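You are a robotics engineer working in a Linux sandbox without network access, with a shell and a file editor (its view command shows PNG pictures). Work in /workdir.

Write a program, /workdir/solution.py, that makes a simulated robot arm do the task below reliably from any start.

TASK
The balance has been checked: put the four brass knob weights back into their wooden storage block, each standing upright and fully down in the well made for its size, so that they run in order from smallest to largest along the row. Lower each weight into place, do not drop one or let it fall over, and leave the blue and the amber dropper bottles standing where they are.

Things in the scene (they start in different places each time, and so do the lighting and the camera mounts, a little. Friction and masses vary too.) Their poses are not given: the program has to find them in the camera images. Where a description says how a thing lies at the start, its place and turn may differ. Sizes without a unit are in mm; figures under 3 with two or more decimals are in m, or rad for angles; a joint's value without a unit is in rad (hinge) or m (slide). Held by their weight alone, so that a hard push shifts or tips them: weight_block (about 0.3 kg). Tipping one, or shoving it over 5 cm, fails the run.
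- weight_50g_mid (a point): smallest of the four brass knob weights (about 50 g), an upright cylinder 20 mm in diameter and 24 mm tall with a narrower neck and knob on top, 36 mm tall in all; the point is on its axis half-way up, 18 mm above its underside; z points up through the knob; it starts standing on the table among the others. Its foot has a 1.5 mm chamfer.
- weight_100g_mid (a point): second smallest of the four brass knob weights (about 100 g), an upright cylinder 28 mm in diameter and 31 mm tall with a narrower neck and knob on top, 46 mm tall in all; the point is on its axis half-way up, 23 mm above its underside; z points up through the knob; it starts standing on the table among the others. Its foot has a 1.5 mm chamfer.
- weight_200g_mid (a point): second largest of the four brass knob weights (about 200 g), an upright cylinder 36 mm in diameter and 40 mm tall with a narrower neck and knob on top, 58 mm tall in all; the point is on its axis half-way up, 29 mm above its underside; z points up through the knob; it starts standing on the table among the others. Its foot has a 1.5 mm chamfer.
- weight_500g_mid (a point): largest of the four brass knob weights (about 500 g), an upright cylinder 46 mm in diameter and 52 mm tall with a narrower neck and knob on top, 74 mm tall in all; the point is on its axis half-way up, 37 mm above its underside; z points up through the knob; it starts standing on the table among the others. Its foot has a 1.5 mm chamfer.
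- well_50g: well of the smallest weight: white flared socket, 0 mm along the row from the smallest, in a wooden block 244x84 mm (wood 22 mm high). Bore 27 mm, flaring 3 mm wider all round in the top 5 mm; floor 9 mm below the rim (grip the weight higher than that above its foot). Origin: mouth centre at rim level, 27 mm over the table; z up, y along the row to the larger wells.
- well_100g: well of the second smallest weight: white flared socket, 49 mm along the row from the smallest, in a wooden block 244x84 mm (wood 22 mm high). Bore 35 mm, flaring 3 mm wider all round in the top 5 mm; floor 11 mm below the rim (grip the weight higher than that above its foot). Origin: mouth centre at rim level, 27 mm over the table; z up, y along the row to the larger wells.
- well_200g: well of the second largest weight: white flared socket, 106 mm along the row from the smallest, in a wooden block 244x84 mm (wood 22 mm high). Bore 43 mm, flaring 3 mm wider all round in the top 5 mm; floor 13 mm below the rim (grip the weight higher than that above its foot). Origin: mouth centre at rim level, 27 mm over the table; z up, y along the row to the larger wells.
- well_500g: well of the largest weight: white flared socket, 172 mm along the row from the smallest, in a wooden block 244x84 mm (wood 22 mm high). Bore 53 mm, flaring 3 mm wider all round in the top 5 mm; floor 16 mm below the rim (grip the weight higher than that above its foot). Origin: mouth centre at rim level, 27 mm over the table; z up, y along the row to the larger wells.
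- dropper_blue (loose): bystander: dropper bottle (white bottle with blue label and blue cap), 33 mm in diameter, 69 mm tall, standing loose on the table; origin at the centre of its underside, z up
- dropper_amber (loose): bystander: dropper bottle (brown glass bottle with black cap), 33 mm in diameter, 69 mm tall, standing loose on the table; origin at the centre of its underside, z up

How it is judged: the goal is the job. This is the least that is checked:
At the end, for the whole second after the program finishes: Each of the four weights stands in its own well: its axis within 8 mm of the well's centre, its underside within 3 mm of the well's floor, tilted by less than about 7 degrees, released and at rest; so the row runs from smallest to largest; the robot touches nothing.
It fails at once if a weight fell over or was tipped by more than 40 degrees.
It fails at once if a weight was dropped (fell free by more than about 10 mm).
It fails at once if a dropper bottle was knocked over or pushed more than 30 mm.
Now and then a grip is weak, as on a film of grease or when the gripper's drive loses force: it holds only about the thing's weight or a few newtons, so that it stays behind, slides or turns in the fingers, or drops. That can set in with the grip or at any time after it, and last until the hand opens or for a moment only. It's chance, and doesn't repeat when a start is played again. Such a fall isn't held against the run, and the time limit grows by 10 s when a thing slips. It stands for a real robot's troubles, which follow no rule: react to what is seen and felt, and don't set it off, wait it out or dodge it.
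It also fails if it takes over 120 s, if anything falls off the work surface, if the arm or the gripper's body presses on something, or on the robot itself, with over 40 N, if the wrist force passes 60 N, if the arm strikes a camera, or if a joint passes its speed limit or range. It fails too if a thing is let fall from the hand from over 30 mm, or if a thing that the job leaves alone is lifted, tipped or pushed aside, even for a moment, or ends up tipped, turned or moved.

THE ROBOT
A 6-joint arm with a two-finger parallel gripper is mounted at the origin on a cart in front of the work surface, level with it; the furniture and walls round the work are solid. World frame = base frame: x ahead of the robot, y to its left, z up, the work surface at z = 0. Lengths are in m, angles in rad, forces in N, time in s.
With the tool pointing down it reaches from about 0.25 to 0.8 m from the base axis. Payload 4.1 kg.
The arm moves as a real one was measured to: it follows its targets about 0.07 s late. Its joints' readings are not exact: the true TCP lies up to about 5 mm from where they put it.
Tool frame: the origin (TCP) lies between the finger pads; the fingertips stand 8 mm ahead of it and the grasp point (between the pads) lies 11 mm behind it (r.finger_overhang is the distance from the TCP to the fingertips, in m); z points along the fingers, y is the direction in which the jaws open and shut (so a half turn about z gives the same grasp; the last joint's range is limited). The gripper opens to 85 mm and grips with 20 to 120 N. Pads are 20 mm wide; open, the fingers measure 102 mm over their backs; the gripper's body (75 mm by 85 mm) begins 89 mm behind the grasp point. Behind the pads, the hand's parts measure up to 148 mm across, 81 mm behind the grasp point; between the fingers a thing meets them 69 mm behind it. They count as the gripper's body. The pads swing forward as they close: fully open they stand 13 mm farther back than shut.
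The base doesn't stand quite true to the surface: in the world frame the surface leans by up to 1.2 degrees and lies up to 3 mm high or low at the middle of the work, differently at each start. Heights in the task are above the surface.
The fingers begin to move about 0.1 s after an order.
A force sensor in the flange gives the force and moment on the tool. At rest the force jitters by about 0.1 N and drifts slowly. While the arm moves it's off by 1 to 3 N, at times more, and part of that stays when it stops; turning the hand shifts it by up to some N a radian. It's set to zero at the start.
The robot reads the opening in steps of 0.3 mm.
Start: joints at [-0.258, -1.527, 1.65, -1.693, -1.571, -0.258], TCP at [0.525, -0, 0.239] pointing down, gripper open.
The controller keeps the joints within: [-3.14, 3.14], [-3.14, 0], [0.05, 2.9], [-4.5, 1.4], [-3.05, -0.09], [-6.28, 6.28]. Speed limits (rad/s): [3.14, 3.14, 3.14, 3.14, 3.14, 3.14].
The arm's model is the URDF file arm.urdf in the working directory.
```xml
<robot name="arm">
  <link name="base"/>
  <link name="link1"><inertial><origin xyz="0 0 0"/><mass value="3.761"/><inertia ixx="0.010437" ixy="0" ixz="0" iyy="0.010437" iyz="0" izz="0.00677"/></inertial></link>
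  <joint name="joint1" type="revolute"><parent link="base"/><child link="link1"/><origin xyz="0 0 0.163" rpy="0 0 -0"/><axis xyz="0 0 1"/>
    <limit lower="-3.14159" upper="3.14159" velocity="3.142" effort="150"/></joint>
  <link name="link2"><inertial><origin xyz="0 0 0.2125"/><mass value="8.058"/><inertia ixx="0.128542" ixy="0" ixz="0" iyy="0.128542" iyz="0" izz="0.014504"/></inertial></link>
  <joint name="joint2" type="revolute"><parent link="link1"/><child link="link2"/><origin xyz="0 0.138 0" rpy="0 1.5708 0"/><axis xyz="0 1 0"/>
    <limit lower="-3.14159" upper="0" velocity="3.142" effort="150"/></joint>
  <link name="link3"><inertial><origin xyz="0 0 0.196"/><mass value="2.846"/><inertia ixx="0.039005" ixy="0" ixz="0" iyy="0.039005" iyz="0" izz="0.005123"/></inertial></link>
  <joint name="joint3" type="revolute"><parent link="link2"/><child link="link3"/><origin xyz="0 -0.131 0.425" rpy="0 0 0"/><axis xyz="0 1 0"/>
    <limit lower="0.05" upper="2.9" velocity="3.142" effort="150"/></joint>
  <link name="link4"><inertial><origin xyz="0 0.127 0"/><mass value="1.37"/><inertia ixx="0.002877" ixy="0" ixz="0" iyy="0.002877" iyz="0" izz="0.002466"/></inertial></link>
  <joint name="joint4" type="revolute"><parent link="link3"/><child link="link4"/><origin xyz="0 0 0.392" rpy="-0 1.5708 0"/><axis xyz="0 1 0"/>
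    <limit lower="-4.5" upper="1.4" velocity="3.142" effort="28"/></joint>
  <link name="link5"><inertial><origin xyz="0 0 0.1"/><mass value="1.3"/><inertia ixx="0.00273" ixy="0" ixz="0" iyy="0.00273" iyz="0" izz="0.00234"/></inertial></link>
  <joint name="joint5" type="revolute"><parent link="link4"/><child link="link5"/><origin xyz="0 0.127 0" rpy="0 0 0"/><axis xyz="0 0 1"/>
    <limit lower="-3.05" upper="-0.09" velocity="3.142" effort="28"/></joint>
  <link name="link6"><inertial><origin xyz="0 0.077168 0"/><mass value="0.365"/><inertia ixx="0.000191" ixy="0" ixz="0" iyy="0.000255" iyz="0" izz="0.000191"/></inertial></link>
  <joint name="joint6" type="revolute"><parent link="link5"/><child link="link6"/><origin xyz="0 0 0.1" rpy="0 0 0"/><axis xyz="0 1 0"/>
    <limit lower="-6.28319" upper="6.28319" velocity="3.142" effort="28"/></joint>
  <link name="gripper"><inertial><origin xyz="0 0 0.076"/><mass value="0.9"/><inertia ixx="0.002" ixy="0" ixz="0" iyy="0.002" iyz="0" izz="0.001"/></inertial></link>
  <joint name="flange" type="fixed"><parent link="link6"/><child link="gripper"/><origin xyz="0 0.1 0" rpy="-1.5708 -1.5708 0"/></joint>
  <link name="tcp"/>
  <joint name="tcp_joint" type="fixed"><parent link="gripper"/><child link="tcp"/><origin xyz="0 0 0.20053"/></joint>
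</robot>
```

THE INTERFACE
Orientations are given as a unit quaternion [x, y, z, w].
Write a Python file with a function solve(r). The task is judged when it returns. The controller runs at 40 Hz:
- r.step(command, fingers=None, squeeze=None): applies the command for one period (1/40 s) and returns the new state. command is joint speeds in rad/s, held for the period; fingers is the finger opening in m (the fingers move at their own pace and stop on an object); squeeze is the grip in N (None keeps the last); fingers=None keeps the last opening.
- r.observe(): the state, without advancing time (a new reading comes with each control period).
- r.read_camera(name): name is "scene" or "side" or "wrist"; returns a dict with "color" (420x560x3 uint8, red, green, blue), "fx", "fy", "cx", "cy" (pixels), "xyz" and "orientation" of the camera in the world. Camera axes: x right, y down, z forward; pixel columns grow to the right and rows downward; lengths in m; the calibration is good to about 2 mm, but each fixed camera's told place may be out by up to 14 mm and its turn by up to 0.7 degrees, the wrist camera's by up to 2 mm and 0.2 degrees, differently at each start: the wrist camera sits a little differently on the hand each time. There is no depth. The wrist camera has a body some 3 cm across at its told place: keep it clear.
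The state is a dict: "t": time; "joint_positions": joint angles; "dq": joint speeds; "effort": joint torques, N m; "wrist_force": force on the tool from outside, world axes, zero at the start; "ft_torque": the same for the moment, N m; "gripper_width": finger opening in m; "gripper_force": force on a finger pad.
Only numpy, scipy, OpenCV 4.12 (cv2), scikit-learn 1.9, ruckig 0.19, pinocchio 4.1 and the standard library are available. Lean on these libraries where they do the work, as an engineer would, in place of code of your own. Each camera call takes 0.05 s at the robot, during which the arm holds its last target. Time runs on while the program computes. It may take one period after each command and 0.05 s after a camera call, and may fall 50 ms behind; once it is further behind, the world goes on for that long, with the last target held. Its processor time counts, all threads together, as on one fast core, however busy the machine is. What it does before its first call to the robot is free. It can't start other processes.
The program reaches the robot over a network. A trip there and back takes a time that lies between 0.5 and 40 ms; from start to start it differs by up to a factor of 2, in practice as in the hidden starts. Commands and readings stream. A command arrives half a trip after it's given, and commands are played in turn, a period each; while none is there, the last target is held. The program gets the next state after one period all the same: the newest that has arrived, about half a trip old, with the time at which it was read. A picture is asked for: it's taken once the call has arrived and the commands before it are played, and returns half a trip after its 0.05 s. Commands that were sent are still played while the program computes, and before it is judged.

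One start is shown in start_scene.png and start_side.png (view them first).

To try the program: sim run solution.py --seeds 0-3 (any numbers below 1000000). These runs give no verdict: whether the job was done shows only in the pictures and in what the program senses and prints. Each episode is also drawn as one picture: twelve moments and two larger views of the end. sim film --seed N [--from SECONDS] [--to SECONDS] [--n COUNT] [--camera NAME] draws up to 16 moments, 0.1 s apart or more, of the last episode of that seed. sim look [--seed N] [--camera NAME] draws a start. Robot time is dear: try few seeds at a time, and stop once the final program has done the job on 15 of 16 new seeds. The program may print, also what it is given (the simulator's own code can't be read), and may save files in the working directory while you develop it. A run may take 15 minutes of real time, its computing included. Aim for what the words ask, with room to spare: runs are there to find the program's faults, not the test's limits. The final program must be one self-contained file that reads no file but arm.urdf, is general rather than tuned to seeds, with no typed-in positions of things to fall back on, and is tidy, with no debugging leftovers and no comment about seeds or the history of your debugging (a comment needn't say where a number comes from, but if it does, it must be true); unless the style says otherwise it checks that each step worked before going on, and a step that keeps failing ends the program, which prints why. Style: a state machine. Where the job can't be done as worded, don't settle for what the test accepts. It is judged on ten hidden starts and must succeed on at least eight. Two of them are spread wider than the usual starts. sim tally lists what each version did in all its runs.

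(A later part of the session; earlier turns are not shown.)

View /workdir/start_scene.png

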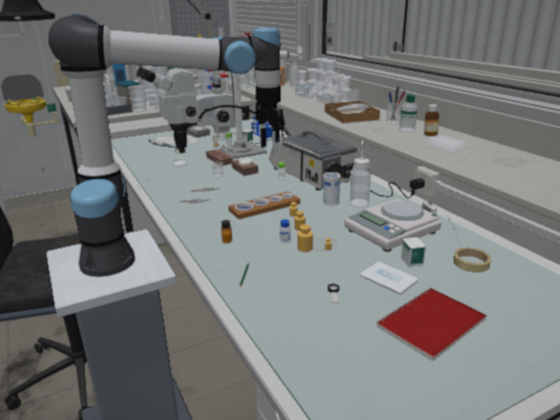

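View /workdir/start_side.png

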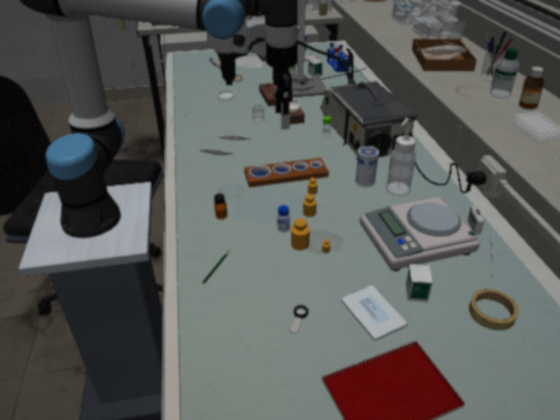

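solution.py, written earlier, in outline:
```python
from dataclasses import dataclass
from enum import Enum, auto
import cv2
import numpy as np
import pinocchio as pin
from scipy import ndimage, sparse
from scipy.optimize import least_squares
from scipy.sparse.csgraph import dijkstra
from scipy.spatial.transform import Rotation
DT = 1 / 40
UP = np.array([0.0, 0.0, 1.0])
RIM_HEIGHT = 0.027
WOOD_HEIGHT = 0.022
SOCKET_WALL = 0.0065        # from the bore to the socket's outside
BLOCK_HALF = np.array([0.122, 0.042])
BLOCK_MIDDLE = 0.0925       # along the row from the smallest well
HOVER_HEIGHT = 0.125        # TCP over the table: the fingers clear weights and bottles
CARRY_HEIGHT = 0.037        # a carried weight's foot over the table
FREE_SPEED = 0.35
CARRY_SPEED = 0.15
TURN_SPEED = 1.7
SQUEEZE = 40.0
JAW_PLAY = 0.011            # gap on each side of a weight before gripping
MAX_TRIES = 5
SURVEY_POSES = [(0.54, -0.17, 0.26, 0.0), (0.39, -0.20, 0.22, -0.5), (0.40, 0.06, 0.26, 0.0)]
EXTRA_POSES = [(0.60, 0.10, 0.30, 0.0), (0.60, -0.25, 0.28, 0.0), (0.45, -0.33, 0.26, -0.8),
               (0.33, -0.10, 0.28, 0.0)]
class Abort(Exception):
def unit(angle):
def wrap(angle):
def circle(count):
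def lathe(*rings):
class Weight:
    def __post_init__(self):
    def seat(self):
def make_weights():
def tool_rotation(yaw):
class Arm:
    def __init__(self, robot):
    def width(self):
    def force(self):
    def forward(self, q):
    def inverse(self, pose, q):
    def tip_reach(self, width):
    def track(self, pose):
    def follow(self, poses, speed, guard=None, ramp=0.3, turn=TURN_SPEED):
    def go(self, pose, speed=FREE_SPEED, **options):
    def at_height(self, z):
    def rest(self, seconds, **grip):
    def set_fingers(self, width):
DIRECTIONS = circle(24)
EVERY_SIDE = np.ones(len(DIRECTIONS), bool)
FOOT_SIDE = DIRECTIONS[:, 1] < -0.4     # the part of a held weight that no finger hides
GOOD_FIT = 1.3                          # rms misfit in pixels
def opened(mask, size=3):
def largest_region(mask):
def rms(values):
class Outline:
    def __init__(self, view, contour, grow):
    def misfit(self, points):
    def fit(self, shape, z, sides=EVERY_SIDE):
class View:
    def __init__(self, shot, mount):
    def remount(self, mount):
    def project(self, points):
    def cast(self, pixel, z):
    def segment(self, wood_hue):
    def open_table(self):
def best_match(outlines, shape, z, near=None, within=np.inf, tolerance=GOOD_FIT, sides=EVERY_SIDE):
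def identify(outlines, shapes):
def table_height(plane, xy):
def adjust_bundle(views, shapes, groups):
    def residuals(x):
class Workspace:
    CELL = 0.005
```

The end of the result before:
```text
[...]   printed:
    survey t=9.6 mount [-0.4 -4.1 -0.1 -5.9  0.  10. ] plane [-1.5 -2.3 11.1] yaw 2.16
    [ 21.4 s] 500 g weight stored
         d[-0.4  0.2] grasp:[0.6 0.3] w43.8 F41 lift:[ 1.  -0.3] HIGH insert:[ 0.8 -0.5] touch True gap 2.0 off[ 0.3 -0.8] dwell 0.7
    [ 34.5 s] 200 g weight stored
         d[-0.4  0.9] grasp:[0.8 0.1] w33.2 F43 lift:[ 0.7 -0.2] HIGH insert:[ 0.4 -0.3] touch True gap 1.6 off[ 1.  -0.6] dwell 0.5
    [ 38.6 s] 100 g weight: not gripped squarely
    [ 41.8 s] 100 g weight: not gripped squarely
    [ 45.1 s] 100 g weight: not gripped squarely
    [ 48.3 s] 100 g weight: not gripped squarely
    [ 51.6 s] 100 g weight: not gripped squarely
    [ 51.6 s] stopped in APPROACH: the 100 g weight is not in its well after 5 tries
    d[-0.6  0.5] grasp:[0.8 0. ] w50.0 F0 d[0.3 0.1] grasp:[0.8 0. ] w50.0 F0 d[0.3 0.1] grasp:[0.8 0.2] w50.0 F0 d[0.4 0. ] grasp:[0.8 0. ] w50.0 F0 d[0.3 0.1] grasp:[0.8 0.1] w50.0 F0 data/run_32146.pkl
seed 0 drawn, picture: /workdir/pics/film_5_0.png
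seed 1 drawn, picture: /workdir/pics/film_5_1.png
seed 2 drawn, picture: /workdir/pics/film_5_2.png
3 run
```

```bash
cd /workdir; cat > viz.py <<'E'
import sys,pickle,cv2,numpy as np
np.set_printoptions(precision=1,suppress=True,linewidth=200)
d=pickle.load(open(f'data/run_{sys.argv[2]}.pkl','rb'));a,b=map(float,sys.argv[3:5])
if sys.argv[1]=='log':
    for tag,s,p in [x for x in d['log'] if a<=x[1]['t']<=b][::int(sys.argv[5])]:print(tag,'%.2f'%s['t'],p[:3]*1e3,s['wrist_force'],'w%.1f F%.1f'%(s['gripper_width']*1e3,s['gripper_force']))
else:
    im=[cv2.putText(c['color'][...,::-1].copy(),'%s %.1f'%(tag,t),(5,410),0,.7,(0,255,255),2) for tag,t,c in d['shots'] if a<=t<=b]
    while len(im)%3:im.append(im[0]*0)
    cv2.imwrite('pics/m.png',np.vstack([np.hstack(im[i:i+3]) for i in range(0,len(im),3)]))
E
python3 viz.py log 73640 13.6 15.6 2; python3 viz.py log 73640 21.3 26 3;python3 viz.py log 73640 40.2 41.2 4; python3 viz.py im 73640 6.5 28
cat > t3.py <<'E'
from solution import *
import pickle,sys
rows=[]
for n in sys.argv[1:]:
    d=pickle.load(open(f'data/run_{n}.pkl','rb'));V=[View(c,d['mount']) for t,_,c in d['shots'] if t=='survey']
    for v in V:v.segment(d['hue'])
    S=Workspace(V,d['plane'],None);r=[]
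    for v in V[1:3]:
        x=v.image[...,::-1].copy();x[~v.open_table(),2]=255;r.append(x)
    r+=[cv2.resize(np.dstack([np.clip(f[::-1,::-1]*5000+60*(f[::-1,::-1]>-.001),0,255) for f in (S.high,S.low,S.low)]).astype(np.uint8),(614,420),interpolation=0)]
    rows.append(np.hstack(r))
cv2.imwrite('pics/z.png',np.vstack(rows))
E
python3 t3.py 73640 78199 32146
```

View /workdir/pics/m.png

View /workdir/pics/z.png

```text
insert 13.62 [549.5  82.6  65.8] [-6.7 -5.1 -5.8] w43.8 F41.4
insert 13.67 [549.5  82.6  65.8] [-6.5 -5.3 -5.3] w43.8 F41.4
insert 13.72 [549.5  82.6  65.8] [-6.7 -5.3 -5.2] w43.8 F41.4
insert 13.77 [549.5  82.6  65.8] [-6.5 -5.3 -5. ] w43.8 F41.4
insert 13.87 [549.5  82.6  65.8] [-6.6 -5.3 -5. ] w43.8 F41.4
insert 13.92 [549.5  82.6  65.8] [-6.7 -5.2 -5.2] w43.8 F41.4
insert 13.97 [549.5  82.6  65.8] [-6.6 -5.4 -5.1] w43.8 F41.4
insert 14.02 [549.5  82.6  65.8] [-6.5 -5.3 -5. ] w43.8 F41.4
insert 14.07 [549.5  82.6  65.8] [-6.6 -5.2 -5.2] w43.8 F41.4
insert 14.12 [549.5  82.6  65.7] [-6.4 -5.5 -4.8] w43.8 F41.4
insert 14.17 [549.5  82.6  65. ] [-6.6 -4.9 -4.4] w43.8 F41.4
insert 14.22 [549.5  82.6  63.9] [-6.7 -5.2 -4.8] w43.8 F41.4
insert 14.27 [549.5  82.6  62.7] [-7.2 -5.4 -4.9] w43.8 F41.4
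insert 14.32 [549.5  82.6  61.4] [-7.1 -4.9 -4.7] w43.8 F41.4
insert 14.37 [549.5  82.6  60.2] [-7.  -4.9 -4.9] w43.8 F41.4
insert 14.42 [549.5  82.6  58.9] [-6.5 -5.  -4.9] w43.8 F41.4
insert 14.47 [549.5  82.6  57.7] [-6.5 -5.1 -4.7] w43.8 F41.4
insert 14.52 [549.5  82.6  56.4] [-6.8 -4.7 -4.7] w43.8 F41.4
insert 14.57 [549.5  82.6  55.2] [-6.9 -5.4 -4.8] w43.8 F41.4
insert 14.62 [549.5  82.6  53.9] [-6.8 -5.3 -5.1] w43.8 F41.4
insert 14.67 [549.5  82.6  52.7] [-6.6 -4.8 -5. ] w43.8 F41.4
insert 14.72 [549.5  82.6  51.4] [-7.  -5.1 -5. ] w43.8 F41.4
insert 14.77 [549.5  82.6  50.2] [-6.6 -4.6 -4.6] w43.8 F41.4
insert 14.82 [549.5  82.6  48.9] [-7.  -4.9 -4.7] w43.8 F41.4
insert 14.87 [549.5  82.6  47.7] [-7.  -5.2 -5.4] w43.8 F41.4
insert 14.92 [549.5  82.6  46.4] [-6.6 -5.5 -5.5] w43.8 F41.4
insert 14.97 [549.5  82.6  45.2] [-7.1 -4.9 -4.7] w43.8 F41.4
insert 15.02 [549.5  82.6  44.3] [-7.1 -5.2 -5.6] w43.8 F41.4
insert 15.07 [549.5  82.6  43.9] [-7.1 -5.  -5.1] w43.8 F41.4
insert 15.12 [549.5  82.6  43.8] [-7.1 -5.  -4.9] w43.8 F41.4
insert 15.17 [549.5  82.6  43.6] [-7.4 -5.  -4.6] w43.8 F41.4
insert 15.22 [549.5  82.6  43.2] [-6.9 -5.1 -4.7] w43.8 F41.4
insert 15.27 [549.5  82.6  42.8] [-6.9 -5.2 -4.8] w43.8 F41.4
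insert 15.32 [549.5  82.6  42.4] [-6.8 -5.3 -4.9] w43.8 F41.4
insert 15.37 [549.5  82.6  42. ] [-6.9 -5.2 -5.3] w43.8 F41.4
insert 15.42 [549.5  82.6  41.6] [-7.4 -5.3 -4.9] w43.8 F41.4
insert 15.47 [549.5  82.6  41.2] [-7.  -5.1 -5.2] w43.8 F41.4
insert 15.52 [549.5  82.6  40.8] [-7.8 -5.8 -2.8] w43.8 F41.5
insert 15.57 [549.5  82.6  40.4] [-8.4 -5.9  2.7] w43.8 F42.1
carry 21.32 [ 645.  -127.    71.3] [-6.9 -6.6 -3.2] w33.2 F41.6
carry 21.39 [ 645.  -127.    80.5] [-6.8 -7.  -3.2] w33.2 F41.6
carry 21.47 [ 645.  -127.    91.7] [-6.5 -8.3 -2.4] w33.2 F41.6
carry 21.54 [ 645.  -127.   102.9] [-7.2 -7.  -1.5] w33.2 F41.6
carry 21.62 [ 645.  -126.7  114. ] [-6.4 -7.  -1.9] w33.2 F41.6
carry 21.69 [ 644.1 -124.5  122.8] [-7.  -7.7 -0.8] w33.2 F41.6
carry 21.77 [ 642.2 -119.4  128.7] [-5.8 -7.3 -0.5] w33.2 F41.6
carry 21.84 [ 639.2 -111.4  131.5] [-5.2 -7.7 -0.8] w33.2 F41.6
carry 21.92 [ 635.4 -101.2  132. ] [-6.4 -7.1 -0.1] w33.2 F41.2
carry 21.99 [631.9 -91.8 132.1] [-7.1 -6.1 -2.1] w32.6 F47.6
set_down 22.07 [631.4 -90.7 132.1] [-6.3 -6.2 -1. ] w32.6 F47.2
set_down 22.14 [631.4 -90.7 132.1] [-6.2 -7.1 -1.9] w32.6 F47.2
set_down 22.27 [631.4 -90.7 132.1] [-6.6 -7.2 -2.1] w32.6 F47.2
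set_down 22.35 [631.4 -90.7 132.1] [-6.5 -6.9 -2.1] w32.6 F47.2
set_down 22.43 [631.4 -90.7 132.1] [-6.2 -7.  -1.8] w32.6 F47.2
set_down 22.50 [631.4 -90.7 132.1] [-6.3 -7.  -2. ] w32.6 F47.2
set_down 22.57 [631.4 -90.7 131.3] [-6.6 -7.  -1.5] w32.6 F47.2
set_down 22.65 [631.4 -90.7 129.6] [-6.8 -7.4 -1.7] w32.6 F47.2
set_down 22.73 [631.4 -90.7 127.7] [-6.7 -7.4 -1.9] w32.6 F47.2
set_down 22.80 [631.4 -90.7 125.8] [-6.4 -6.4 -1.9] w32.6 F47.2
set_down 22.88 [631.4 -90.7 124. ] [-6.3 -6.1 -1.7] w32.6 F47.2
set_down 22.95 [631.4 -90.7 122.1] [-6.8 -6.9 -1.6] w32.6 F47.2
set_down 23.02 [631.4 -90.7 120.2] [-7.  -7.2 -1.7] w32.6 F47.2
set_down 23.10 [631.4 -90.7 118.3] [-6.7 -6.8 -1.5] w32.6 F47.2
set_down 23.18 [631.4 -90.7 116.5] [-7.3 -6.6 -2.3] w32.6 F47.2
set_down 23.25 [631.4 -90.7 114.6] [-6.7 -7.  -1.4] w32.6 F47.2
set_down 23.32 [631.4 -90.7 112.7] [-6.4 -6.8 -1.8] w32.6 F47.2
set_down 23.40 [631.4 -90.7 110.8] [-6.5 -7.  -1.6] w32.6 F47.2
set_down 23.48 [631.4 -90.7 109. ] [-6.5 -7.2 -1.7] w32.6 F47.2
set_down 23.55 [631.4 -90.7 107.1] [-6.1 -7.  -1.5] w32.6 F47.2
set_down 23.62 [631.4 -90.7 105.2] [-6.3 -7.3 -1.9] w32.6 F47.2
set_down 23.70 [631.4 -90.7 103.3] [-7.2 -7.1 -1.2] w32.6 F47.2
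set_down 23.77 [631.4 -90.7 101.5] [-6.5 -6.7 -1.3] w32.6 F47.2
set_down 23.85 [631.4 -90.7  99.6] [-6.1 -6.7 -1.7] w32.6 F47.2
set_down 23.93 [631.4 -90.7  97.7] [-6.2 -7.2 -2. ] w32.6 F47.2
set_down 24.00 [631.4 -90.7  95.8] [-6.8 -7.3 -1.9] w32.6 F47.2
set_down 24.07 [631.4 -90.7  94. ] [-6.3 -6.7 -2.9] w32.6 F47.2
set_down 24.15 [631.4 -90.7  92.1] [-6.4 -6.8 -1.3] w32.6 F47.2
set_down 24.23 [631.4 -90.7  90.2] [-5.7 -7.3 -1.2] w32.6 F47.2
set_down 24.30 [631.4 -90.7  88.3] [-6.3 -7.3 -1.9] w32.6 F47.2
set_down 24.38 [631.4 -90.7  86.5] [-6.5 -7.  -1.4] w32.6 F47.2
set_down 24.45 [631.4 -90.7  84.6] [-7.2 -7.5 -1.7] w32.6 F47.2
set_down 24.52 [631.4 -90.7  82.7] [-6.9 -7.1 -1.3] w32.6 F47.2
set_down 24.60 [631.4 -90.7  80.8] [-6.5 -6.7 -1.2] w32.6 F47.2
set_down 24.68 [631.4 -90.7  79. ] [-6.9 -6.7 -1.4] w32.6 F47.2
set_down 24.75 [631.4 -90.7  77.1] [-7.4 -7.1 -2. ] w32.6 F47.2
set_down 24.82 [631.4 -90.7  75.2] [-6.5 -6.9 -2.4] w32.6 F47.2
set_down 24.90 [631.4 -90.7  73.3] [-6.8 -7.  -1.7] w32.6 F47.2
set_down 24.98 [631.4 -90.7  71.5] [-6.4 -7.4 -1.9] w32.6 F47.2
set_down 25.05 [631.4 -90.7  69.6] [-6.4 -7.2 -1.9] w32.6 F47.2
set_down 25.12 [631.4 -90.7  67.7] [-6.5 -7.2 -1.9] w32.6 F47.2
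set_down 25.20 [631.4 -90.7  65.8] [-6.7 -7.1 -1.6] w32.6 F47.2
set_down 25.27 [631.4 -90.7  64. ] [-6.5 -7.3 -1.3] w32.6 F47.2
set_down 25.35 [631.4 -90.7  62.1] [-7.2 -7.  -1.7] w32.6 F47.2
set_down 25.43 [631.4 -90.7  60.2] [-6.4 -7.  -2.1] w32.6 F47.2
set_down 25.50 [631.4 -90.7  58.3] [-6.5 -6.9 -1.5] w32.6 F47.2
set_down 25.57 [631.4 -90.7  56.5] [-6.1 -7.4 -1.9] w32.6 F47.2
set_down 25.65 [631.4 -90.7  54.6] [-6.4 -7.1 -1.7] w32.6 F47.2
set_down 25.73 [631.4 -90.7  52.7] [-7.2 -7.  -1.1] w32.6 F47.2
set_down 25.80 [631.4 -90.7  50.8] [-7.  -7.2 -1.8] w32.6 F47.2
set_down 25.88 [631.4 -90.7  49. ] [-6.8 -7.  -1.5] w32.6 F47.2
set_down 25.95 [631.4 -90.7  47.1] [-6.1 -7.2 -1.1] w32.6 F47.2
grasp 40.21 [ 537.1 -252.    38.4] [-6.2 -5.2  0.5] w50.0 F0.0
grasp 40.31 [ 537.1 -252.    29.1] [-6.8 -4.1 -0.9] w50.0 F0.0
grasp 40.41 [ 537.1 -252.    23.8] [-7.2 -4.6 -0.1] w50.0 F0.0
grasp 40.51 [ 537.1 -252.    22.3] [-6.9 -5.2 -0.1] w50.0 F0.0
grasp 40.61 [ 537.1 -252.    22.3] [-6.6 -4.7 -0.1] w47.7 F0.0
grasp 40.71 [ 537.1 -252.    22.3] [-6.8 -4.7  0.3] w32.9 F0.0
grasp 40.81 [ 537.1 -252.    22.3] [-6.5 -4.6  3.4] w24.7 F41.5
grasp 40.91 [ 537.1 -252.    22.3] [-6.7 -4.5  3.5] w24.7 F41.5
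grasp 41.06 [ 537.1 -252.    22.3] [-6.7 -4.5  3.6] w24.7 F41.5
grasp 41.16 [ 537.1 -252.    22.3] [-6.4 -5.1  0. ] w30.6 F0.0
```

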